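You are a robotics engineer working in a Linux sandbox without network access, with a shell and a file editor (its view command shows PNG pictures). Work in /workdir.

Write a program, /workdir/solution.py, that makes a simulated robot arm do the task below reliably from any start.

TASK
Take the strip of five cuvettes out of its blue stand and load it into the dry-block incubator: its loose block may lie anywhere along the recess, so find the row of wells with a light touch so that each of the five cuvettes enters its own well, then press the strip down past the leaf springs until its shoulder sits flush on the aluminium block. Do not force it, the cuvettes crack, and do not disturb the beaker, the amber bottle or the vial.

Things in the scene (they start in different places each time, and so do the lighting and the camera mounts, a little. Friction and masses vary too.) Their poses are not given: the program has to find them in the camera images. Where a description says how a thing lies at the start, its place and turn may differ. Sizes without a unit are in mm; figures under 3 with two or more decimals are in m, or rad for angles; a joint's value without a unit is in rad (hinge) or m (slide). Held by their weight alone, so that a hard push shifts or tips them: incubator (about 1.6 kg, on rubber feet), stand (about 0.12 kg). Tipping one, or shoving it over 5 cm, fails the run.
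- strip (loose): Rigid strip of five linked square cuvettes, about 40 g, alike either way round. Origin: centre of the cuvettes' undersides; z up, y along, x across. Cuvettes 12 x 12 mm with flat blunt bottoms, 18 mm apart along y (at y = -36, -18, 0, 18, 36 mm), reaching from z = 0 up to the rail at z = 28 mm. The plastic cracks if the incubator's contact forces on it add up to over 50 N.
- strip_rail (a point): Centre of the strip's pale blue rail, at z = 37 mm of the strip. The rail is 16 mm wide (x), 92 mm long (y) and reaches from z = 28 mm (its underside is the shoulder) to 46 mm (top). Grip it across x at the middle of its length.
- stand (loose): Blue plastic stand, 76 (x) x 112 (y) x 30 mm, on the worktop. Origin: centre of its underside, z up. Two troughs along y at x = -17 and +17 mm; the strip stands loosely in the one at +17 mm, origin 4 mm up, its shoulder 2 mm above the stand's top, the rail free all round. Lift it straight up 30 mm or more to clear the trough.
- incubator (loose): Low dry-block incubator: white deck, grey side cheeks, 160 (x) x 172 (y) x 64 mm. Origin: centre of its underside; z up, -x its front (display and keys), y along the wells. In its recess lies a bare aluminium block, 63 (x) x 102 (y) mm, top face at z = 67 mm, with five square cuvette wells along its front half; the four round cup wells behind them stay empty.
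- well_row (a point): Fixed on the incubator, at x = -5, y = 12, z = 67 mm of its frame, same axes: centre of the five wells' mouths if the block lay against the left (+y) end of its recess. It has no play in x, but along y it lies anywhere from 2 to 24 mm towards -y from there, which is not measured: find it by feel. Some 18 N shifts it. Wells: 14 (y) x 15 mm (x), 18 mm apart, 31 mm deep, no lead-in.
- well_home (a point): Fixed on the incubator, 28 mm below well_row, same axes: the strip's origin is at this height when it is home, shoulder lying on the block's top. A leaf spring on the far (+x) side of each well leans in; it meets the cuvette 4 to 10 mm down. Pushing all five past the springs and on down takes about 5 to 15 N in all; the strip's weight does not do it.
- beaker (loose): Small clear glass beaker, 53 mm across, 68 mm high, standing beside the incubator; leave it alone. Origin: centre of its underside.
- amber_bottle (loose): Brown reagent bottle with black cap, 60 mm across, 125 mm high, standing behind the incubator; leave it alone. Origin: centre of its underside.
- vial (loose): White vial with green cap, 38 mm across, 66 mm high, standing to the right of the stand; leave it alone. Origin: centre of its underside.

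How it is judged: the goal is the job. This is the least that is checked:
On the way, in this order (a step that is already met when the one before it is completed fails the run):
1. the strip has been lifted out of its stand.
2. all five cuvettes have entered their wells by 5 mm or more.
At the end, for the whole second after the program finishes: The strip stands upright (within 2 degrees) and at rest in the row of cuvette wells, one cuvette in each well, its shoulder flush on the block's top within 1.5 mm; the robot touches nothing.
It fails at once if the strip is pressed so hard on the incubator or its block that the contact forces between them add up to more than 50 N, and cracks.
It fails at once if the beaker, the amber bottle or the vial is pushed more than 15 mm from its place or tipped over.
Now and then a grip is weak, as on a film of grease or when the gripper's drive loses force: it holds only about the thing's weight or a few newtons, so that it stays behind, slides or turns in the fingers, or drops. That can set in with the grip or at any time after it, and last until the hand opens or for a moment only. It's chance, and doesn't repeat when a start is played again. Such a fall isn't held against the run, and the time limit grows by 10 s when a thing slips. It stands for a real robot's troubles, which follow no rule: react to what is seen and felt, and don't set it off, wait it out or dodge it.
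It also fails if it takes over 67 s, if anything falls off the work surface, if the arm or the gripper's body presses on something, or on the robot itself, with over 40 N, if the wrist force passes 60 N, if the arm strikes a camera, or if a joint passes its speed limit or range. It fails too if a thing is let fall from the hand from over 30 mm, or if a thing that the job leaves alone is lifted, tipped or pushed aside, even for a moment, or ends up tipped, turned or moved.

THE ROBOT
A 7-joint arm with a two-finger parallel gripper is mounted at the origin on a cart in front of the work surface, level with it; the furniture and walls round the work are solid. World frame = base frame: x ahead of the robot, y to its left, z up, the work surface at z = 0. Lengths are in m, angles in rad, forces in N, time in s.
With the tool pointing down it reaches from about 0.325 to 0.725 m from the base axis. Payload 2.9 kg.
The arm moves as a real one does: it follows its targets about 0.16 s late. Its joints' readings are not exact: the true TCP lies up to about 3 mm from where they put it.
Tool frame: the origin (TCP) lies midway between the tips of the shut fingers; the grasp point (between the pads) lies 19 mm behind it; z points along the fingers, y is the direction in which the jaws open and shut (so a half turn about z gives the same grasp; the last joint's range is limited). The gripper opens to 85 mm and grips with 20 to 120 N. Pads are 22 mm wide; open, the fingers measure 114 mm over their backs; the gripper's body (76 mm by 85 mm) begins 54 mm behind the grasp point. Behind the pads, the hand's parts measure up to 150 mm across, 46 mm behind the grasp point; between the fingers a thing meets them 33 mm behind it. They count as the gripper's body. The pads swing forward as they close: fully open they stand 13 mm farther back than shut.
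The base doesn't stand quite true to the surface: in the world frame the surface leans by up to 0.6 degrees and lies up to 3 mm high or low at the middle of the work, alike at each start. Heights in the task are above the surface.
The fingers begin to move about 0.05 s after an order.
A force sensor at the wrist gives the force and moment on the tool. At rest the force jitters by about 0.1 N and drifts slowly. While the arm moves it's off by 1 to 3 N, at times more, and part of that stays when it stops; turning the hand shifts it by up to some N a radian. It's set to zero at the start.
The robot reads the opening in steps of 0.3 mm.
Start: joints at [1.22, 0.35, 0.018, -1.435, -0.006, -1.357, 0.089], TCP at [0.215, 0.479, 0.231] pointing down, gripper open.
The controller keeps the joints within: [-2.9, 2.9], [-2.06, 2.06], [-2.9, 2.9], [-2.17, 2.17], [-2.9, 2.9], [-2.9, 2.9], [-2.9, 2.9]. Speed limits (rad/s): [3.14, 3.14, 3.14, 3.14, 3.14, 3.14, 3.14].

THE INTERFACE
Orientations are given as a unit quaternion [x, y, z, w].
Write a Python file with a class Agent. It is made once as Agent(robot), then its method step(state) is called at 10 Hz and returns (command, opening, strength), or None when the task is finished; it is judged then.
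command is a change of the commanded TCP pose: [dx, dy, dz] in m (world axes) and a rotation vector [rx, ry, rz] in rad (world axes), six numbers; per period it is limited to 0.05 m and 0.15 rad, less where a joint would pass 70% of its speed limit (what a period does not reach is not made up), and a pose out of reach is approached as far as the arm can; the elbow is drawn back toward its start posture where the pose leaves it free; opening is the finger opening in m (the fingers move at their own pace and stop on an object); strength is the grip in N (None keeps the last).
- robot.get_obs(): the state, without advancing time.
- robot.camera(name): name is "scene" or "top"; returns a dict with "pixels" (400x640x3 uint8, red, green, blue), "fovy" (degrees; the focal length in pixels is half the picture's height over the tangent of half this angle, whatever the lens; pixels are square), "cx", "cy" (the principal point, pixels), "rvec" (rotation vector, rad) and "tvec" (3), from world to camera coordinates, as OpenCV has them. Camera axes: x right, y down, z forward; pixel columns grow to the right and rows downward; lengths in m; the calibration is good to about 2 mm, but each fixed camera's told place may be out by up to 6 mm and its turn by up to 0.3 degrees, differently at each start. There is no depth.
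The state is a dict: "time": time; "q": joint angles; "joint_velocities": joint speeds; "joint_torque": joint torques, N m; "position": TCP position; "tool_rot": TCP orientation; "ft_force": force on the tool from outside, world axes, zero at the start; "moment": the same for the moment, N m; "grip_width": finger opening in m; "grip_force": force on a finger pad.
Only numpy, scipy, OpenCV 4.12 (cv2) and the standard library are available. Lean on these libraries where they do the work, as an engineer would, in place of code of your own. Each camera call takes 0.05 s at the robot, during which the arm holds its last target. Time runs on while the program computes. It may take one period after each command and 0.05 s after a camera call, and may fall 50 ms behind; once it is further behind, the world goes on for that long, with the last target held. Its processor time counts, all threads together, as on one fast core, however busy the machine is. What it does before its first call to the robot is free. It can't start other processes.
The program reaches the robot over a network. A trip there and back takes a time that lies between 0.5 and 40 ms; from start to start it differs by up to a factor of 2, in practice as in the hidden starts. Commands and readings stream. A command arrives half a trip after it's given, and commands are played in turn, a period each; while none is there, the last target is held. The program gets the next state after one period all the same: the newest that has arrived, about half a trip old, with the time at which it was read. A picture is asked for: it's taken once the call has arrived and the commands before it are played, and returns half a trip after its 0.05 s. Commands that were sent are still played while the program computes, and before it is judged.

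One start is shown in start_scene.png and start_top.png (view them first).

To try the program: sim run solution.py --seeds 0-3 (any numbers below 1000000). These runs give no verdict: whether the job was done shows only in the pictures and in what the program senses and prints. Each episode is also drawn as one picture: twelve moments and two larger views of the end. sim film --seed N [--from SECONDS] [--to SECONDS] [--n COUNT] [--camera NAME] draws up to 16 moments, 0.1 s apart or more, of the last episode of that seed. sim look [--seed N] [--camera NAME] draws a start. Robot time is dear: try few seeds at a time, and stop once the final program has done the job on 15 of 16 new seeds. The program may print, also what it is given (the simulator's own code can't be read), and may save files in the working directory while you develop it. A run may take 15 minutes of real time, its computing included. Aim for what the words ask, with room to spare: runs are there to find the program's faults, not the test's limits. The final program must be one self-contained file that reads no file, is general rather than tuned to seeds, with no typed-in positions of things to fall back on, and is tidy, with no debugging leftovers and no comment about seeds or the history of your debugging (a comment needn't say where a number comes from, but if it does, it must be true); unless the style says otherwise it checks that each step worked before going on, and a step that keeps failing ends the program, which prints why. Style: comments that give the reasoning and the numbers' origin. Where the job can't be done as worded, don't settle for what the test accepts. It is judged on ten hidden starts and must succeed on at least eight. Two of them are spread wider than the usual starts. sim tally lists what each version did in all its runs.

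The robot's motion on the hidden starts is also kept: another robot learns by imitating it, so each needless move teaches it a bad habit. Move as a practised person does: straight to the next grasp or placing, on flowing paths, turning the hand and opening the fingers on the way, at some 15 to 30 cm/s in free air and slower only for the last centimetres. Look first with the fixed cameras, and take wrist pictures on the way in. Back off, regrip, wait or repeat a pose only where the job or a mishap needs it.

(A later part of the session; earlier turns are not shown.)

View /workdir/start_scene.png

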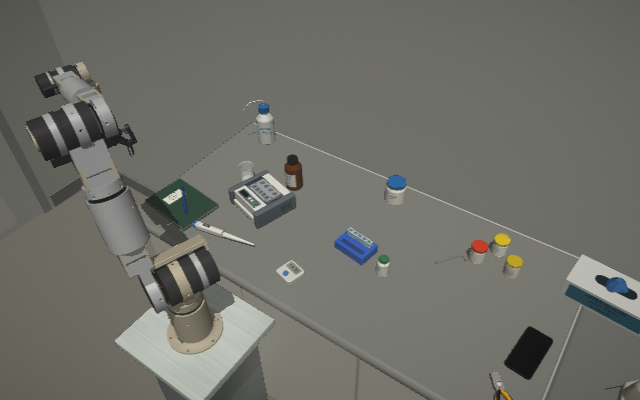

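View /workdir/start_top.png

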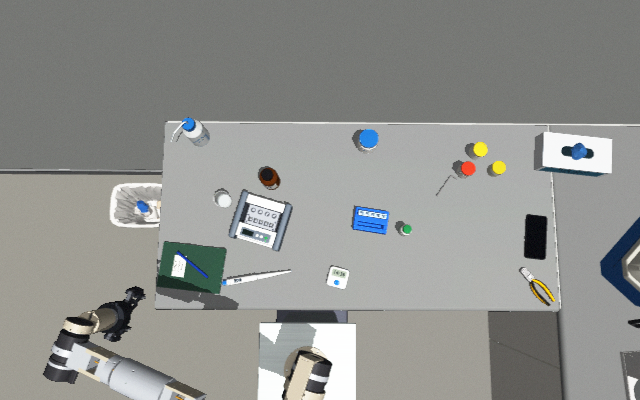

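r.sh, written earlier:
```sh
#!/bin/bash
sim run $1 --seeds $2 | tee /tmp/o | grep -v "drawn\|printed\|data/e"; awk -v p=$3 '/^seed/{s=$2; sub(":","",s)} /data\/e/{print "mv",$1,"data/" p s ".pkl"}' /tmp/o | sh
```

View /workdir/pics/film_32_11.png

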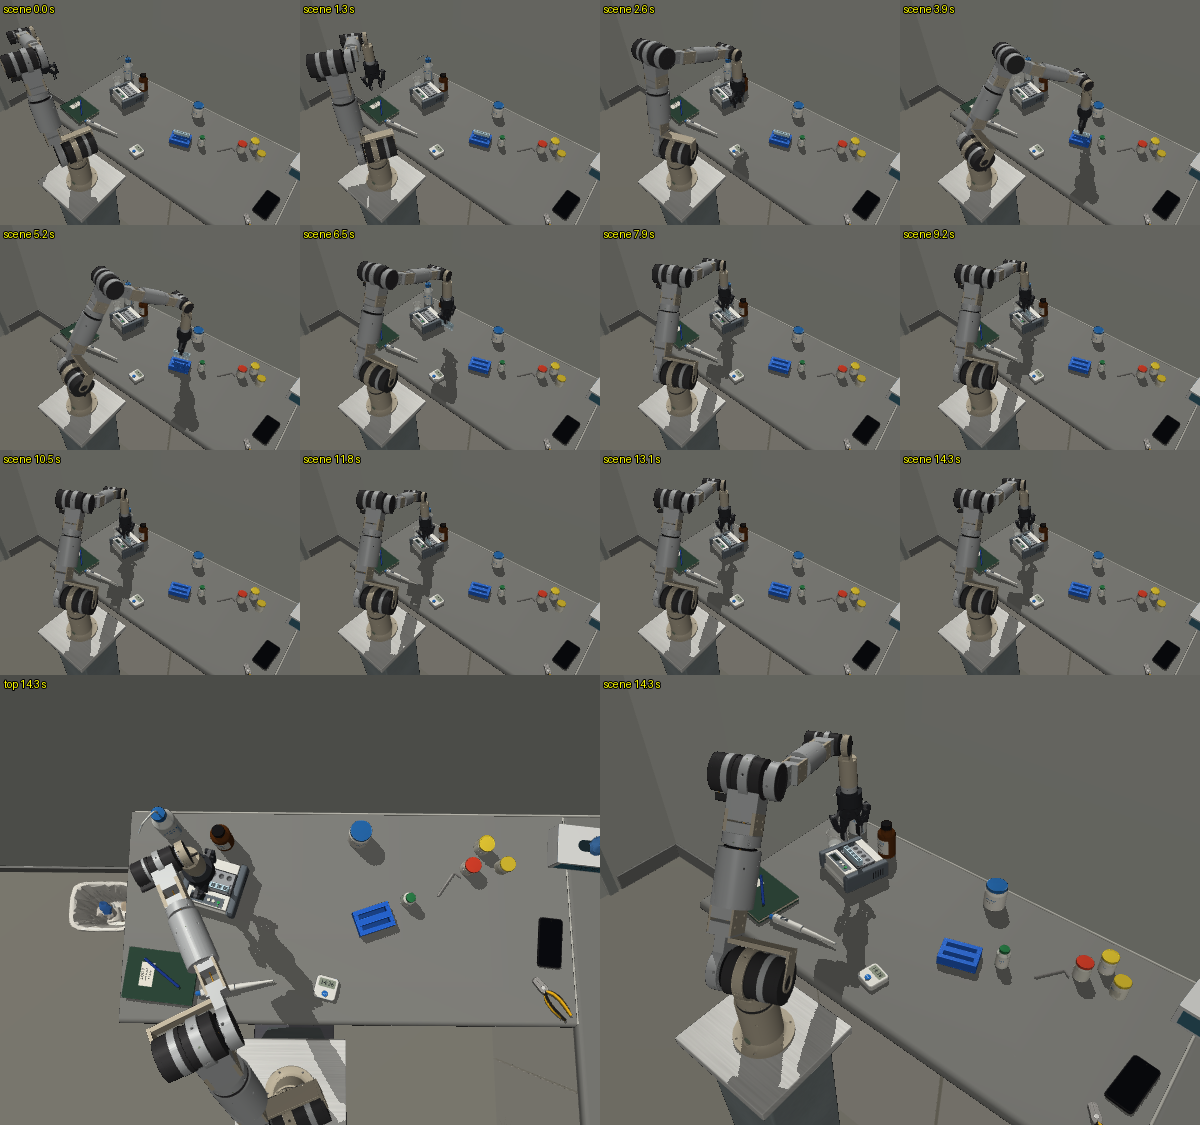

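```bash
cd /workdir; cat > dev/mis_tail.py <<'E'

MODE='none'
_Logged=Agent
class Agent(_Logged):
    done=False; n=0; slack=False
    def take_aim(s):
        r=super().take_aim()
        if MODE.startswith('aim') and not s.done:
            s.done=True; s.aim=s.aim+turn(s.yaw)@(MM*np.r_[eval(MODE[3:]),0])
        return r
    def close(s):
        if MODE=='turned' and not s.done:
            s.done=True; t=s.target
            yield from s.travel([t+.004*UP],tilt=np.radians(11)*turn(s.yaw)[:,0],speed=.005); yield from s.hold(5)
            yield from super().close(); s.tcp=s.tcp-.004*UP; s.fix=True
        else: yield from super().close()
    def travel(s,*a,**k):
        if getattr(s,'fix',False) and s.holding:
            s.fix=False; yield from super().travel([s.target+.04*UP]); k['tilt']=np.zeros(3)
        yield from super().travel(*a,**k)
    def step(s,st):
        if s.slack and MODE=='grease': st=dict(st,grip_force=60.)
        r=super().step(st)
        if r is None: return r
        w=s.where(); c,o,f=r
        if w=='carry': s.n+=1
        if MODE=='behind' and w=='carry' and 1<=s.n<=4: o=.019
        if MODE.startswith('drop') and w=='carry' and s.n==int(MODE[4:]): o=.022
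        if MODE in('weak','grease'):
            if not s.done and w=='press' and s.touch_z-s.tcp[2]>.003: s.slack=s.done=True
            if o>0: s.slack=False
            if s.slack: o=.0163
        return c,o,f
E
cat > dev/m.sh <<'E'
#!/bin/bash
echo "== $1"; cat solution.py dev/wrap_tail.py dev/mis_tail.py | sed "s/^MODE='none'/MODE='$1'/" > dev/mis.py; dev/r.sh dev/mis.py $2 m$3
E
chmod +x dev/m.sh; dev/m.sh 'aim(3,0)' 13 a; dev/m.sh 'aim(-2.5,2.5)' 14 b;  dev/m.sh 'aim(0,-2.5)' 15 c; dev/m.sh behind 16 d; dev/m.sh turned 17 e; dev/m.sh drop14 18 f; dev/m.sh grease 19 g
```

```text
== aim(3,0)
seed 13: ran (44.97 s, 0.18 s of it while the program computed)
  peaks (forces smoothed over 0.04 s; joint_speed as a share of its limit): {'wrist_N': 21.68, 'joint_speed': 0.32}
    aim [-2.4 -1.4] pitch 0.5
    lower False [-0.4  0.6]
    aim [-3.  -2.9] pitch 0.2
    lower True [ 0.3 -0.1]
    pressed True home-aim [-0.9 -1.7] dz -0.5
    proud 0.3
    The strip is home.
    pick:37 close:3 carry:27 lower:19 feel:284 find_wells:9 lower:25 press:15 release:3 insert:9 end:1 gripF 59.8
1 run
== aim(-2.5,2.5)
seed 14: ran (28.6 s, 0.23 s of it while the program computed)
  peaks (forces smoothed over 0.04 s; joint_speed as a share of its limit): {'wrist_N': 13.5, 'joint_speed': 0.28}
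    aim [-1.9 -0.2] pitch -0.0
    lower False [-0.1 -0.1]
    pressed True home-aim [-0.9 -1.4] dz -0.3
    proud 0.2
    The strip is home.
    pick:42 close:3 carry:26 lower:14 feel:155 press:16 release:3 insert:9 end:1 gripF 61.4
1 run
== aim(0,-2.5)
seed 15: ran (16.71 s, 0.17 s of it while the program computed)
  peaks (forces smoothed over 0.04 s; joint_speed as a share of its limit): {'wrist_N': 16.73, 'joint_speed': 0.3}
    The fingers don't hold the strip; looking for it.
    aim [0.  0.1] pitch -1.0
    lower False [-0.  -0.1]
    pressed True home-aim [ 0.9 -1.1] dz -0.1
    proud 0.4
    The strip is home.
    pick:36 close:3 carry:5 find_again:2 pick:8 close:3 carry:23 lower:18 feel:21 press:16 release:5 insert:9 end:1 gripF 0.8
1 run
== behind
seed 16: ran (14.67 s, 0.17 s of it while the program computed)
  peaks (forces smoothed over 0.04 s; joint_speed as a share of its limit): {'wrist_N': 9.17, 'joint_speed': 0.25}
    The fingers don't hold the strip; looking for it.
    aim [-0.8  0.4] pitch 1.1
    lower True [-0.  -0.2]
    pressed True home-aim [-1.4 -0.3] dz 0.1
    proud 0.3
    The strip is home.
    pick:36 close:3 carry:6 find_again:2 pick:10 close:3 carry:24 lower:18 press:15 release:3 insert:9 end:1 gripF 0.0
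1 run
== turned
seed 17: ran (18.53 s, 0.17 s of it while the program computed)
  peaks (forces smoothed over 0.04 s; joint_speed as a share of its limit): {'wrist_N': 17.03, 'joint_speed': 0.31}
    aim [4.6 3.1] pitch -10.2
    The strip has turned in the fingers; levelling it.
    aim [5.4 4.5] pitch 0.6
    lower False [1.3 0.2]
    aim [3.4 0.8] pitch 0.8
    lower True [ 0.  -0.3]
    pressed True home-aim [-2.2 -2.2] dz 4.0
    proud 0.4
    The strip is home.
    pick:38 close:21 carry:27 find_wells:8 lower:13 find_wells:10 lower:19 press:16 release:5 insert:9 end:1 gripF 59.4
1 run
== drop14
seed 18: ran (24.3 s, 0.28 s of it while the program computed)
  peaks (forces smoothed over 0.04 s; joint_speed as a share of its limit): {'wrist_N': 14.61, 'joint_speed': 0.3}
    The fingers don't hold the strip; looking for it.
    aim [-1.3 -1.2] pitch 0.1
    lower False [ 0.5 -0.6]
    pressed True home-aim [1.4 0.5] dz -0.1
    proud 0.4
    The strip is home.
    pick:43 close:3 carry:16 find_again:34 pick:36 close:3 carry:24 lower:17 feel:18 press:17 release:3 insert:9 end:1 gripF 0.0
1 run
== grease
seed 19: ran (16.49 s, 0.16 s of it while the program computed)
  peaks (forces smoothed over 0.04 s; joint_speed as a share of its limit): {'wrist_N': 15.85, 'joint_speed': 0.26}
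    aim [5.3 1.9] pitch 0.1
    lower True [-0.4  0.8]
    pressed False home-aim [-0.6 -0. ] dz -3.3
    The strip slips or sticks short of home; gripping anew.
    pressed True home-aim [-0.7  1.9] dz -2.4
    proud 0.3
    The strip is home.
    pick:39 close:3 carry:24 lower:25 press:17 regrip:1 release:3 regrip:9 close:2 press:12 release:3 insert:9 end:1 gripF 60.0
1 run
```

```bash
cd /workdir; cat > dev/fl.py <<'E'
import pickle,sys,numpy as np
from scipy.spatial.transform import Rotation as Rot
log,shots,info=pickle.load(open(sys.argv[1],'rb'))
L=[l for l in log if l[0]=='feel'];s0=L[0][1];p0=s0['position']
def bot(s): return s['position']+.034*Rot.from_quat(s['tool_rot']).as_matrix()[:,2]
out=np.array([np.cos(s0['q'][0]),np.sin(s0['q'][0]),0]);side=np.cross([0,0,1],p0*[1,1,0]/np.hypot(*p0[:2]));A=np.array([out,side,[0,0,1]])
print('home',(A@(info['home']-p0)*1e3).round(1))
for t,s,c in L[:int(sys.argv[3]):int(sys.argv[2])]:
    f=lambda v:' '.join(f'{x:5.1f}' for x in v)
    print(f"{s['time']:.1f} at",f(A@(bot(s)-bot(s0))*1e3),'cmd',f(A@(c-p0)*1e3),'F',f(A@s['ft_force']),'dq',f((s['q']-s0['q'])[:6]*1e3))
E
python3 dev/fl.py data/ma13.pkl 2 200; python3 dev/fl.py data/mb14.pkl 3 200
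```

```text
home [ -4.2   0.1 -28.1]
9.0 at   0.0   0.0   0.0 cmd  -0.1  -3.0  -0.2 F   0.3   0.2   3.5 dq   0.0   0.0   0.0   0.0   0.0   0.0
9.2 at  -0.2   0.3  -0.3 cmd   0.0  -5.1  -0.6 F   0.4  -0.2   3.3 dq  -0.5   0.0   2.0  -0.7  -1.6  -0.1
9.4 at  -0.2   0.2  -0.3 cmd  -0.0  -7.6  -0.5 F   0.3   0.7   3.8 dq  -2.0  -0.0   4.0  -0.7  -2.3  -0.5
9.6 at  -0.3  -0.9  -0.4 cmd   0.1  -7.6   0.1 F  -2.0   5.2   8.3 dq  -7.0  -0.3   7.1  -0.6  -1.3  -1.1
9.8 at  -0.2  -0.8  -0.4 cmd  -0.1  -9.9   0.1 F  -2.7   5.2   9.4 dq  -8.4  -0.4   8.8  -0.6  -1.3  -1.2
10.0 at  -0.1  -1.0  -0.4 cmd  -0.2 -11.0   0.1 F  -3.0   7.2  11.3 dq -10.8  -0.4  11.0  -0.5  -0.9  -1.4
10.2 at   1.6  -6.7  -0.0 cmd  -1.6  -6.7   0.5 F   1.1   2.1   9.6 dq -16.8  -0.4  10.7  -0.2  -5.8   3.0
10.4 at   1.6  -6.7  -0.0 cmd  -1.6  -6.7   0.5 F   0.1   1.2   9.4 dq -16.5  -0.5  11.3  -0.3  -7.6   2.8
10.6 at   1.5  -6.6  -0.0 cmd  -1.5  -6.6   0.5 F   1.1   0.6   8.7 dq -16.5  -0.4  12.3  -0.2  -9.1   2.1
10.8 at   1.5  -6.6  -0.0 cmd  -1.5  -6.6   0.5 F   1.1   0.1   8.2 dq -16.6  -0.4  13.2  -0.3 -10.4   1.9
11.0 at   1.5  -6.6  -0.0 cmd  -1.5  -6.7   0.5 F   0.7   0.1   8.6 dq -17.1  -0.4  14.1  -0.3 -11.1   1.6
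11.2 at   1.5  -6.7  -0.1 cmd  -1.5  -6.7   0.4 F   0.6   0.2   8.8 dq -17.6  -0.4  14.9  -0.3 -11.7   1.4
11.4 at   1.5  -6.7  -0.0 cmd  -1.5  -6.7   0.5 F   0.3   0.4   9.4 dq -18.1  -0.5  15.8  -0.3 -12.2   1.2
11.6 at   1.5  -6.6  -0.0 cmd  -1.5  -2.5   0.5 F   0.2   0.2   9.3 dq -18.5  -0.5  16.6  -0.3 -12.8   1.0
11.8 at   1.5  -6.7  -0.1 cmd  -1.4  -0.1   0.4 F   0.2   0.1  11.3 dq -18.7  -0.6  17.4  -0.6 -14.0   1.1
12.0 at   1.5  -6.7  -0.1 cmd  -1.3   2.3   0.4 F   0.1   0.1  11.9 dq -19.1  -0.6  18.2  -0.8 -14.7   1.0
12.2 at   1.5  -6.6  -0.1 cmd  -1.3   3.3   0.4 F   0.0  -0.3  12.2 dq -19.1  -0.7  18.8  -0.9 -15.6   0.9
12.4 at   1.4  -6.8  -0.1 cmd  -1.2   3.2   0.4 F   0.1  -0.5  11.3 dq -17.2  -0.6  19.0  -1.3 -20.2   0.6
12.6 at   1.4  -6.8  -0.1 cmd  -1.2   3.2   0.4 F  -0.0  -0.7  11.3 dq -17.0  -0.6  19.8  -1.5 -21.8   0.4
12.8 at   1.4  -6.8  -0.1 cmd  -1.2   3.2   0.4 F  -0.1  -0.7  11.4 dq -17.1  -0.6  20.1  -1.5 -22.5   0.3
13.0 at   1.4  -6.8  -0.1 cmd  -1.2   3.2   0.4 F  -0.1  -0.7  11.6 dq -17.1  -0.6  20.5  -1.6 -23.2   0.2
13.2 at   1.4  -6.8  -0.1 cmd  -1.2   3.2   0.4 F  -0.1  -0.6  11.7 dq -17.1  -0.6  20.9  -1.7 -23.8   0.1
13.4 at   1.4  -6.8  -0.1 cmd  -1.2   3.2   0.4 F  -0.1  -0.8  11.7 dq -17.1  -0.6  21.2  -1.7 -24.4   0.0
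13.6 at   1.4  -6.8  -0.1 cmd  -1.2   3.1   0.4 F  -0.2  -0.8  11.7 dq -17.1  -0.6  21.5  -1.8 -25.0  -0.0
13.8 at   1.3  -6.9  -0.1 cmd  -1.2   3.1   0.4 F  -0.1  -0.8  12.0 dq -17.1  -0.7  21.7  -1.8 -25.4  -0.1
14.0 at   1.3  -6.8  -0.1 cmd  -0.2   3.1   0.4 F  -0.3  -0.9  12.0 dq -17.1  -0.6  21.9  -1.9 -25.7  -0.2
14.2 at   1.3  -6.8  -0.1 cmd   1.6   3.2   0.4 F  -0.3  -0.9  12.1 dq -17.1  -0.6  22.1  -1.9 -26.0  -0.2
14.4 at   1.3  -6.9  -0.2 cmd   2.5   3.2   0.3 F  -1.0  -0.6  12.7 dq -17.1  -0.6  22.1  -2.0 -26.2  -0.0
14.6 at   1.5  -6.9  -0.2 cmd   2.3   3.1   0.3 F  -3.6  -0.7  15.0 dq -17.1  -0.8  22.1  -2.4 -26.4   0.8
14.8 at   1.8  -6.9  -0.1 cmd   2.0   3.1   0.4 F  -3.3  -0.8  15.0 dq -17.1  -0.8  22.0  -2.4 -26.6   1.6
15.0 at   1.8  -6.9  -0.2 cmd   2.1   3.1   0.3 F  -3.3  -0.7  15.0 dq -17.0  -0.8  22.1  -2.4 -26.5   1.6
15.2 at   1.8  -6.9  -0.2 cmd   2.1   3.1   0.3 F  -3.3  -0.7  15.1 dq -17.1  -0.8  22.1  -2.4 -26.6   1.6
15.4 at   1.8  -6.9  -0.2 cmd   2.0   3.1   0.3 F  -3.4  -0.7  15.1 dq -17.1  -0.8  22.1  -2.4 -26.6   1.6
15.6 at   1.8  -6.9  -0.2 cmd   2.1   3.1   0.3 F  -3.3  -0.7  15.0 dq -17.1  -0.8  22.1  -2.4 -26.6   1.6
15.8 at   1.8  -6.9  -0.2 cmd   2.1   3.1   0.3 F  -3.4  -0.9  15.1 dq -17.1  -0.8  22.1  -2.4 -26.6   1.6
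16.0 at   1.8  -6.9  -0.1 cmd   2.0   3.1   0.4 F  -3.4  -0.8  15.0 dq -17.1  -0.8  22.1  -2.4 -26.6   1.6
16.2 at   1.8  -6.9  -0.2 cmd   2.0   3.1   0.3 F  -3.2  -0.8  15.2 dq -17.1  -0.8  22.1  -2.4 -26.6   1.7
16.4 at   1.8  -6.9  -0.2 cmd   2.1   3.1   0.3 F  -3.3  -0.9  15.1 dq -17.1  -0.8  22.1  -2.4 -26.6   1.7
16.6 at   1.8  -6.9  -0.1 cmd   2.0   3.1   0.4 F  -3.4  -0.9  15.0 dq -17.1  -0.8  22.1  -2.4 -26.6   1.6
16.8 at   1.8  -7.0  -0.2 cmd   2.0   3.1   0.3 F  -3.6  -0.6  15.0 dq -17.0  -0.8  22.3  -2.5 -27.1   1.6
17.0 at   1.8  -7.0  -0.1 cmd   2.0   3.1   0.4 F  -3.6  -0.6  15.1 dq -17.1  -0.8  22.2  -2.4 -27.0   1.6
17.2 at   1.8  -6.9  -0.1 cmd   2.1   3.1   0.4 F  -3.5  -0.6  15.0 dq -17.1  -0.8  22.3  -2.4 -27.0   1.5
17.4 at   1.8  -7.0  -0.2 cmd   2.0   3.1   0.3 F  -3.5  -0.6  15.1 dq -17.1  -0.8  22.3  -2.4 -27.0   1.6
17.6 at   1.8  -6.9  -0.2 cmd   2.0   3.1   0.3 F  -3.6  -0.7  15.1 dq -17.0  -0.8  22.3  -2.4 -27.0   1.6
17.8 at   1.8  -7.0  -0.1 cmd   2.0   3.1   0.4 F  -3.6  -0.7  15.0 dq -17.1  -0.8  22.3  -2.4 -27.0   1.6
18.0 at   1.8  -7.0  -0.1 cmd   2.0   3.1   0.4 F  -3.6  -0.7  15.1 dq -17.1  -0.8  22.2  -2.4 -27.0   1.6
18.2 at   1.8  -6.9  -0.2 cmd   2.0   3.1   0.3 F  -3.5  -0.6  15.0 dq -17.0  -0.8  22.3  -2.4 -27.0   1.6
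18.4 at   1.8  -7.0  -0.2 cmd   2.0   3.1   0.3 F  -3.5  -0.6  15.0 dq -17.1  -0.8  22.3  -2.4 -27.0   1.6
18.6 at   1.8  -7.0  -0.2 cmd   2.0   3.1   0.3 F  -3.5  -0.6  15.1 dq -17.1  -0.8  22.3  -2.4 -27.1   1.6
18.8 at   1.8  -6.9  -0.1 cmd   2.0   3.1   0.4 F  -3.5  -0.7  15.0 dq -17.1  -0.8  22.3  -2.4 -27.0   1.6
19.0 at   1.8  -6.9  -0.2 cmd   1.1   3.1   0.3 F  -3.6  -0.6  15.1 dq -17.1  -0.8  22.3  -2.4 -27.0   1.6
19.2 at   1.8  -6.9  -0.2 cmd  -0.7   3.1   0.3 F  -3.6  -0.8  15.1 dq -17.1  -0.8  22.4  -2.5 -27.1   1.6
19.4 at   1.7  -6.9  -0.1 cmd  -2.5   3.0   0.4 F  -1.3  -0.7  13.9 dq -17.0  -0.8  22.6  -2.3 -27.3   1.0
19.6 at   1.6  -6.8  -0.1 cmd  -4.3   3.1   0.4 F   0.7  -1.3  13.0 dq -17.1  -0.7  22.8  -2.2 -27.4   0.5
19.8 at   0.8  -6.5  -0.1 cmd  -4.3   3.4   0.4 F   2.8  -1.3  12.1 dq -17.1  -0.7  23.6  -2.0 -27.4  -2.1
20.0 at   0.1  -6.2  -0.1 cmd  -3.7   3.7   0.4 F   3.1  -1.1  12.7 dq -17.1  -0.7  24.3  -2.0 -27.5  -4.2
20.2 at   0.1  -6.2  -0.1 cmd  -3.7   3.8   0.4 F   2.9  -1.1  12.7 dq -17.1  -0.7  24.3  -2.0 -27.5  -4.2
20.4 at   0.1  -6.2  -0.1 cmd  -3.7   3.8   0.4 F   2.9  -1.1  12.7 dq -17.1  -0.8  24.3  -2.0 -27.4  -4.1
20.6 at   0.1  -6.2  -0.1 cmd  -3.6   3.8   0.4 F   2.9  -1.1  12.7 dq -17.1  -0.7  24.3  -2.0 -27.5  -4.2
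20.8 at   0.1  -6.2  -0.1 cmd  -3.7   3.7   0.4 F   3.0  -1.2  12.6 dq -17.1  -0.7  24.2  -2.0 -27.5  -4.1
21.0 at   0.1  -6.2  -0.2 cmd  -3.7   3.7   0.3 F   2.9  -1.2  12.6 dq -17.1  -0.7  24.3  -2.0 -27.5  -4.1
21.2 at   0.1  -6.2  -0.1 cmd  -3.7   3.7   0.4 F   3.0  -1.1  12.7 dq -17.1  -0.7  24.2  -2.0 -27.5  -4.1
21.4 at   0.1  -6.2  -0.2 cmd  -3.6   3.8   0.3 F   2.9  -1.0  12.7 dq -17.1  -0.7  24.3  -2.1 -27.5  -4.2
21.6 at   0.1  -6.2  -0.2 cmd  -3.6   3.7   0.3 F   2.9  -1.2  12.6 dq -17.1  -0.7  24.2  -2.1 -27.5  -4.2
21.8 at   0.1  -6.2  -0.1 cmd  -3.6   3.7   0.4 F   2.9  -1.2  12.7 dq -17.1  -0.7  24.2  -2.1 -27.5  -4.2
22.0 at   0.1  -6.2  -0.1 cmd  -3.6   3.7   0.4 F   2.9  -1.1  12.8 dq -17.1  -0.7  24.3  -2.1 -27.5  -4.2
22.2 at   0.1  -6.2  -0.1 cmd  -3.7   3.7   0.4 F   2.9  -1.1  12.7 dq -17.2  -0.7  24.2  -2.0 -27.5  -4.1
22.4 at   0.1  -6.2  -0.1 cmd  -3.6   3.7   0.4 F   2.9  -1.1  12.7 dq -17.1  -0.7  24.3  -2.0 -27.5  -4.2
22.6 at   0.1  -6.2  -0.1 cmd  -3.7   3.7   0.4 F   3.0  -1.1  12.7 dq -17.1  -0.7  24.3  -2.0 -27.5  -4.2
22.8 at   0.1  -6.2  -0.1 cmd  -3.7   3.7   0.4 F   2.9  -1.2  12.7 dq -17.1  -0.7  24.3  -2.0 -27.5  -4.2
23.0 at   0.1  -6.1  -0.1 cmd  -3.7   3.8   0.4 F   2.9  -1.2  12.8 dq -17.1  -0.7  24.3  -2.0 -27.5  -4.1
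23.2 at   0.1  -6.2  -0.1 cmd  -3.6   3.7   0.4 F   2.8  -1.1  12.7 dq -17.1  -0.7  24.2  -2.1 -27.5  -4.2
23.4 at   0.1  -6.2  -0.1 cmd  -3.7   3.7   0.4 F   3.1  -1.1  12.6 dq -17.1  -0.7  24.2  -2.0 -27.5  -4.1
23.6 at   0.1  -6.2  -0.1 cmd  -3.7   3.7   0.4 F   2.9  -1.1  12.7 dq -17.1  -0.7  24.3  -2.0 -27.5  -4.2
23.8 at   0.1  -6.2  -0.2 cmd  -3.6   3.7   0.3 F   2.9  -1.1  12.6 dq -17.1  -0.7  24.2  -2.1 -27.5  -4.2
24.0 at   0.1  -6.2  -0.2 cmd  -4.5   3.7   0.3 F   2.9  -1.2  12.7 dq -17.1  -0.7  24.3  -2.1 -27.5  -4.2
24.2 at   0.1  -6.2  -0.2 cmd  -6.2   3.7   0.3 F   2.9  -1.2  12.6 dq -17.1  -0.7  24.3  -2.0 -27.5  -4.2
24.4 at  -1.2  -5.6  -0.1 cmd  -6.1   4.3   0.4 F   2.9  -1.2  13.4 dq -17.1  -0.8  25.5  -2.0 -27.5  -8.3
24.6 at  -1.7  -5.3  -0.2 cmd  -5.6   4.6   0.3 F   2.9  -1.1  13.6 dq -17.1  -0.8  26.0  -2.0 -27.5 -10.0
24.8 at  -1.7  -5.3  -0.1 cmd  -5.6   4.6   0.4 F   2.9  -1.2  13.6 dq -17.1  -0.8  26.1  -1.9 -27.5 -10.0
25.0 at  -1.7  -5.3  -0.2 cmd  -5.6   4.6   0.3 F   2.9  -1.0  13.6 dq -17.1  -0.8  26.1  -2.0 -27.5 -10.0
25.2 at  -1.7  -5.3  -0.2 cmd  -5.6   4.6   0.3 F   3.0  -1.1  13.5 dq -17.1  -0.8  26.1  -2.0 -27.5 -10.0
25.4 at  -1.7  -5.3  -0.2 cmd  -5.6   4.6   0.3 F   3.0  -1.1  13.6 dq -17.1  -0.8  26.1  -2.0 -27.5 -10.0
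25.6 at  -1.7  -5.3  -0.1 cmd  -5.6   4.6   0.3 F   2.9  -1.1  13.6 dq -17.1  -0.8  26.1  -1.9 -27.5 -10.0
25.8 at  -1.7  -5.3  -0.1 cmd  -5.6   4.6   0.3 F   2.8  -1.2  13.6 dq -17.1  -0.8  26.1  -1.9 -27.5  -9.9
26.0 at  -1.7  -5.3  -0.2 cmd  -5.6   4.6   0.3 F   3.0  -1.1  13.6 dq -17.1  -0.8  26.1  -1.9 -27.5 -10.0
26.2 at  -1.7  -5.3  -0.2 cmd  -5.6   4.6   0.3 F   3.0  -1.1  13.6 dq -17.1  -0.8  26.1  -2.0 -27.5 -10.0
26.4 at  -1.7  -5.3  -0.1 cmd  -5.6   4.6   0.4 F   3.1  -1.1  13.6 dq -17.1  -0.8  26.1  -2.0 -27.5 -10.0
26.6 at  -1.7  -5.3  -0.2 cmd  -5.8  -5.4   0.3 F   2.9  -1.1  13.7 dq -17.1  -0.8  26.1  -2.0 -27.5 -10.0
26.8 at  -1.7  -5.3  -0.2 cmd  -5.8  -5.4   0.3 F   3.4   0.1  14.3 dq -17.9  -0.9  26.2  -1.9 -26.0  -9.9
27.0 at  -1.7  -5.3  -0.2 cmd  -5.8  -5.4   0.3 F   4.4   1.0  15.6 dq -19.3  -1.0  26.3  -1.7 -23.4  -9.7
27.2 at  -1.7  -5.2  -0.2 cmd  -5.8  -5.4   0.3 F   4.5   1.1  15.6 dq -19.4  -0.9  26.4  -1.7 -23.2  -9.6
27.4 at  -1.7  -5.2  -0.1 cmd  -5.8  -5.4   0.4 F   4.5   1.1  15.7 dq -19.4  -1.0  26.3  -1.7 -23.1  -9.7
27.6 at  -1.7  -5.3  -0.2 cmd  -5.8  -5.4   0.3 F   4.6   1.1  15.7 dq -19.4  -0.9  26.3  -1.6 -23.2  -9.7
27.8 at  -1.7  -5.3  -0.2 cmd  -5.8  -5.4   0.3 F   4.5   1.0  15.7 dq -19.4  -1.0  26.3  -1.7 -23.2  -9.6
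28.0 at  -1.7  -5.3  -0.1 cmd  -5.8  -5.4   0.4 F   4.4   1.0  15.8 dq -19.4  -1.0  26.3  -1.7 -23.2  -9.7
28.2 at  -1.7  -5.3  -0.2 cmd  -5.8  -5.4   0.3 F   4.4   1.1  15.7 dq -19.4  -0.9  26.3  -1.7 -23.1  -9.7
28.4 at  -1.7  -5.3  -0.2 cmd  -5.8  -5.4   0.3 F   4.4   1.1  15.7 dq -19.4  -1.0  26.3  -1.7 -23.2  -9.7
28.6 at  -1.7  -5.3  -0.2 cmd  -5.8  -5.4   0.3 F   4.4   0.9  15.8 dq -19.4  -0.9  26.3  -1.7 -23.2  -9.7
28.8 at  -1.7  -5.3  -0.2 cmd  -5.8  -5.4   0.3 F   4.4   1.1  15.7 dq -19.4  -1.0  26.3  -1.7 -23.2  -9.7
home [  2.   -3.6 -28.1]
8.9 at   0.0   0.0   0.0 cmd   0.1   3.0  -0.4 F  -0.4   0.5   1.4 dq   0.0   0.0   0.0   0.0   0.0   0.0
9.2 at   0.0   2.3  -0.0 cmd   0.0  -0.7  -0.2 F   0.1  -0.4   2.9 dq   4.8   0.1  -1.1  -0.0  -0.2   0.2
9.5 at   0.0   3.1  -0.0 cmd  -0.0  -3.5   0.0 F   0.0   1.0   4.4 dq   4.7  -0.0  -1.2   0.1   2.4   0.3
9.8 at  -0.0   0.4  -0.0 cmd  -0.0  -5.9  -0.2 F   0.2   1.2   3.3 dq   1.7   0.0  -2.7   0.1   2.9   0.7
10.1 at  -0.2  -5.5  -0.0 cmd   2.7  -5.4   0.1 F  -0.2   0.6   5.0 dq  -6.1   0.2  -4.2   0.1   2.7   0.6
10.4 at   1.1  -5.6  -0.1 cmd   2.6  -5.6   0.1 F  -1.2   0.4   5.4 dq  -5.5   0.3  -5.3   0.0   2.7   4.7
10.7 at   1.4  -5.7  -0.0 cmd   2.4  -1.5   0.1 F  -0.9   0.6   5.1 dq  -5.4   0.3  -5.7   0.1   2.8   5.6
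11.0 at   1.4  -5.7  -0.0 cmd   2.5   2.2   0.1 F  -0.7   0.3   5.0 dq  -5.2   0.3  -5.7   0.1   2.7   5.6
11.3 at   1.3  -5.7  -0.0 cmd   2.5   4.4   0.1 F  -0.9  -0.1   4.9 dq  -5.1   0.3  -5.8   0.0   2.6   5.6
11.6 at   1.5  -1.0  -0.1 cmd   2.4   2.5   0.0 F   0.3  -1.5   5.3 dq   3.3   0.6  -6.7   0.1   2.3   5.7
11.9 at   1.5   0.7  -0.1 cmd   2.4   5.5   0.2 F   0.2  -1.3   5.8 dq   5.9   0.6  -6.7   0.2   2.3   5.7
12.2 at   1.6   3.0  -0.1 cmd   0.5   3.0   0.2 F   0.1  -0.7   5.9 dq   9.4   0.6  -6.7   0.3   2.4   5.8
12.5 at   1.6   3.2  -0.1 cmd  -2.2   3.2   0.2 F   0.3  -1.3   6.3 dq   9.4   0.5  -6.7   0.3   3.3   5.7
12.8 at  -0.6   3.8  -0.0 cmd  -3.0   3.7   0.2 F   1.3   0.3   5.7 dq   9.5   0.6  -6.5   0.7   5.1  -0.8
13.1 at  -1.3   3.8  -0.1 cmd  -2.4  -0.5   0.1 F   1.1   0.3   5.8 dq   9.6   0.6  -6.6   0.7   5.4  -2.9
13.4 at  -1.4   3.8  -0.0 cmd  -2.4  -4.1   0.2 F   0.8   0.7   5.9 dq   9.5   0.6  -6.5   0.7   5.5  -3.0
13.7 at  -1.4   3.8  -0.1 cmd  -2.4  -6.2   0.3 F   0.9   0.8   6.5 dq   9.0   0.6  -6.5   0.8   6.4  -3.0
14.0 at  -1.5   3.0  -0.1 cmd  -2.3  -6.4   0.4 F  -0.1   1.7   7.1 dq   7.7   0.5  -6.6   0.7   6.6  -3.2
14.3 at  -1.4   2.7  -0.1 cmd  -2.4  -7.4   0.2 F   0.1   1.7   5.8 dq   6.7   0.6  -6.5   1.0   7.5  -3.3
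14.6 at  -1.4   1.8  -0.0 cmd  -2.4  -8.2   0.2 F  -0.0   1.6   5.8 dq   5.3   0.6  -6.5   1.0   7.5  -3.2
14.9 at  -1.4   1.0  -0.1 cmd  -2.4  -9.0   0.2 F  -0.0   1.5   5.9 dq   4.0   0.6  -6.5   1.0   7.5  -3.2
15.2 at  -1.5  -0.0  -0.1 cmd  -2.3  -7.1   0.1 F  -0.0   1.6   5.5 dq   2.8   0.7  -6.9   1.0   7.5  -3.2
15.5 at  -1.5  -0.4  -0.1 cmd  -3.2  -7.8   0.0 F   0.3  -0.2   4.8 dq   2.8   0.7  -7.4   1.0   7.2  -3.2
15.8 at  -2.9  -2.8  -0.1 cmd  -4.6  -7.1   0.1 F   0.3   1.5   5.6 dq  -1.0   1.1  -7.3   1.8   7.4  -8.0
16.1 at  -4.2  -3.9  -0.1 cmd  -3.3  -1.0   0.1 F  -0.2   1.4   5.7 dq  -2.4   1.2  -7.5   1.9   7.5 -11.9
16.4 at  -4.3  -4.6  -0.0 cmd  -3.3   1.9   0.1 F   0.4  -0.2   5.0 dq  -2.8   1.2  -8.1   1.9   7.2 -11.9
16.7 at  -4.3  -3.6  -0.1 cmd  -3.2   2.7   0.0 F   0.3  -0.9   4.9 dq  -0.9   1.3  -8.2   1.8   7.0 -12.0
17.0 at  -4.2  -0.2  -0.0 cmd  -3.3   1.9   0.1 F   0.1  -1.0   5.3 dq   4.6   1.2  -8.2   1.8   7.0 -11.9
17.3 at  -4.2   0.4  -0.0 cmd  -3.3   3.5   0.1 F   0.1  -1.1   5.2 dq   5.5   1.2  -8.2   1.9   7.0 -12.0
17.6 at  -4.2   1.6  -0.0 cmd  -3.3   6.1   0.2 F   0.1  -1.0   5.8 dq   7.3   1.2  -8.2   1.9   7.0 -12.0
17.9 at  -4.2   3.2  -0.0 cmd  -3.3   6.6   0.2 F  -0.2  -0.9   5.4 dq   9.9   1.2  -8.2   1.9   7.0 -12.0
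18.2 at  -4.1   4.7  -0.0 cmd  -2.4   4.6   0.1 F   0.2  -1.2   5.3 dq  12.3   1.2  -8.2   1.9   7.0 -12.0
18.5 at  -4.1   4.9  -0.0 cmd   0.3   4.9   0.2 F   0.0  -1.0   5.6 dq  12.6   1.2  -8.2   1.9   7.0 -11.9
18.8 at  -2.4   5.2  -0.1 cmd   2.3   5.3   0.3 F  -1.3  -0.1   6.3 dq  12.6   1.2  -8.2   1.8   7.2  -6.7
19.1 at  -0.9   5.4  -0.0 cmd   1.0   5.4   0.2 F  -1.4  -0.3   6.1 dq  12.7   1.2  -8.1   1.8   7.2  -2.5
19.4 at  -0.9   5.4  -0.1 cmd   1.0   5.4   0.2 F  -1.5  -0.2   6.2 dq  12.6   1.2  -8.1   1.7   7.2  -2.6
19.7 at  -0.9   5.4  -0.0 cmd   1.0   5.5   0.2 F  -1.4  -0.2   6.1 dq  12.7   1.1  -8.2   1.8   7.2  -2.6
20.0 at  -0.9   5.4  -0.1 cmd   1.0   5.4   0.2 F  -1.5  -0.1   6.2 dq  12.7   1.2  -8.1   1.8   7.2  -2.6
20.3 at  -0.9   5.4  -0.1 cmd   1.0   5.4   0.2 F  -1.4  -0.2   6.2 dq  12.6   1.2  -8.1   1.8   7.2  -2.5
20.6 at  -0.9   5.4  -0.0 cmd   1.0   5.4   0.3 F  -1.4  -0.2   6.2 dq  12.6   1.2  -8.2   1.8   7.2  -2.5
20.9 at  -0.9   5.4  -0.1 cmd   0.9  -0.0   0.2 F  -1.4   0.8   6.2 dq  12.4   1.2  -8.0   1.8   7.4  -2.5
21.2 at  -0.9   5.3  -0.0 cmd   0.8  -3.6   0.2 F  -0.9   0.7   6.1 dq  12.5   1.2  -8.2   1.8   7.4  -2.4
21.5 at  -0.9   3.9  -0.1 cmd   0.8  -1.0   0.1 F   0.1   0.7   5.4 dq  10.7   1.3  -8.7   1.8   7.5  -2.3
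21.8 at  -0.8   3.9  -0.0 cmd   0.8  -4.6   0.1 F   0.1   0.5   5.3 dq  10.7   1.2  -8.7   1.9   7.4  -2.3
22.1 at  -0.8   2.8  -0.1 cmd   0.8  -4.2   0.1 F   0.0   1.4   5.3 dq   8.8   1.2  -8.6   1.8   7.5  -2.2
22.4 at  -0.8   2.0  -0.0 cmd   0.7  -5.3   0.1 F   0.0   1.0   5.2 dq   7.7   1.2  -8.7   1.9   7.4  -2.2
22.7 at  -0.9   1.8  -0.0 cmd   0.7  -8.2   0.1 F   0.1   1.4   5.3 dq   7.2   1.2  -8.6   1.9   7.5  -2.2
23.0 at  -0.9   0.2  -0.1 cmd   0.8  -5.9   0.1 F   0.0   1.1   5.3 dq   4.7   1.2  -8.7   1.9   7.5  -2.2
23.3 at  -0.9   0.2  -0.0 cmd   2.5  -9.4   0.1 F  -0.0   0.8   5.3 dq   4.8   1.2  -8.7   1.8   7.4  -2.2
23.6 at   0.5  -1.5  -0.1 cmd   5.3  -6.4  -0.0 F  -0.7   1.1   4.8 dq   1.9   1.3  -8.8   1.7   7.5   2.2
23.9 at   4.2  -3.3  -1.1 cmd   3.8  -3.2  -1.7 F  -0.3   1.6  -0.4 dq  -1.0   2.8  -9.5   1.4   7.9  14.4
24.2 at   4.1  -3.2  -1.4 cmd   3.6  -3.1  -3.8 F  -0.5   1.2  -0.7 dq  -0.4   3.3  -9.9   1.4   7.7  14.2
```

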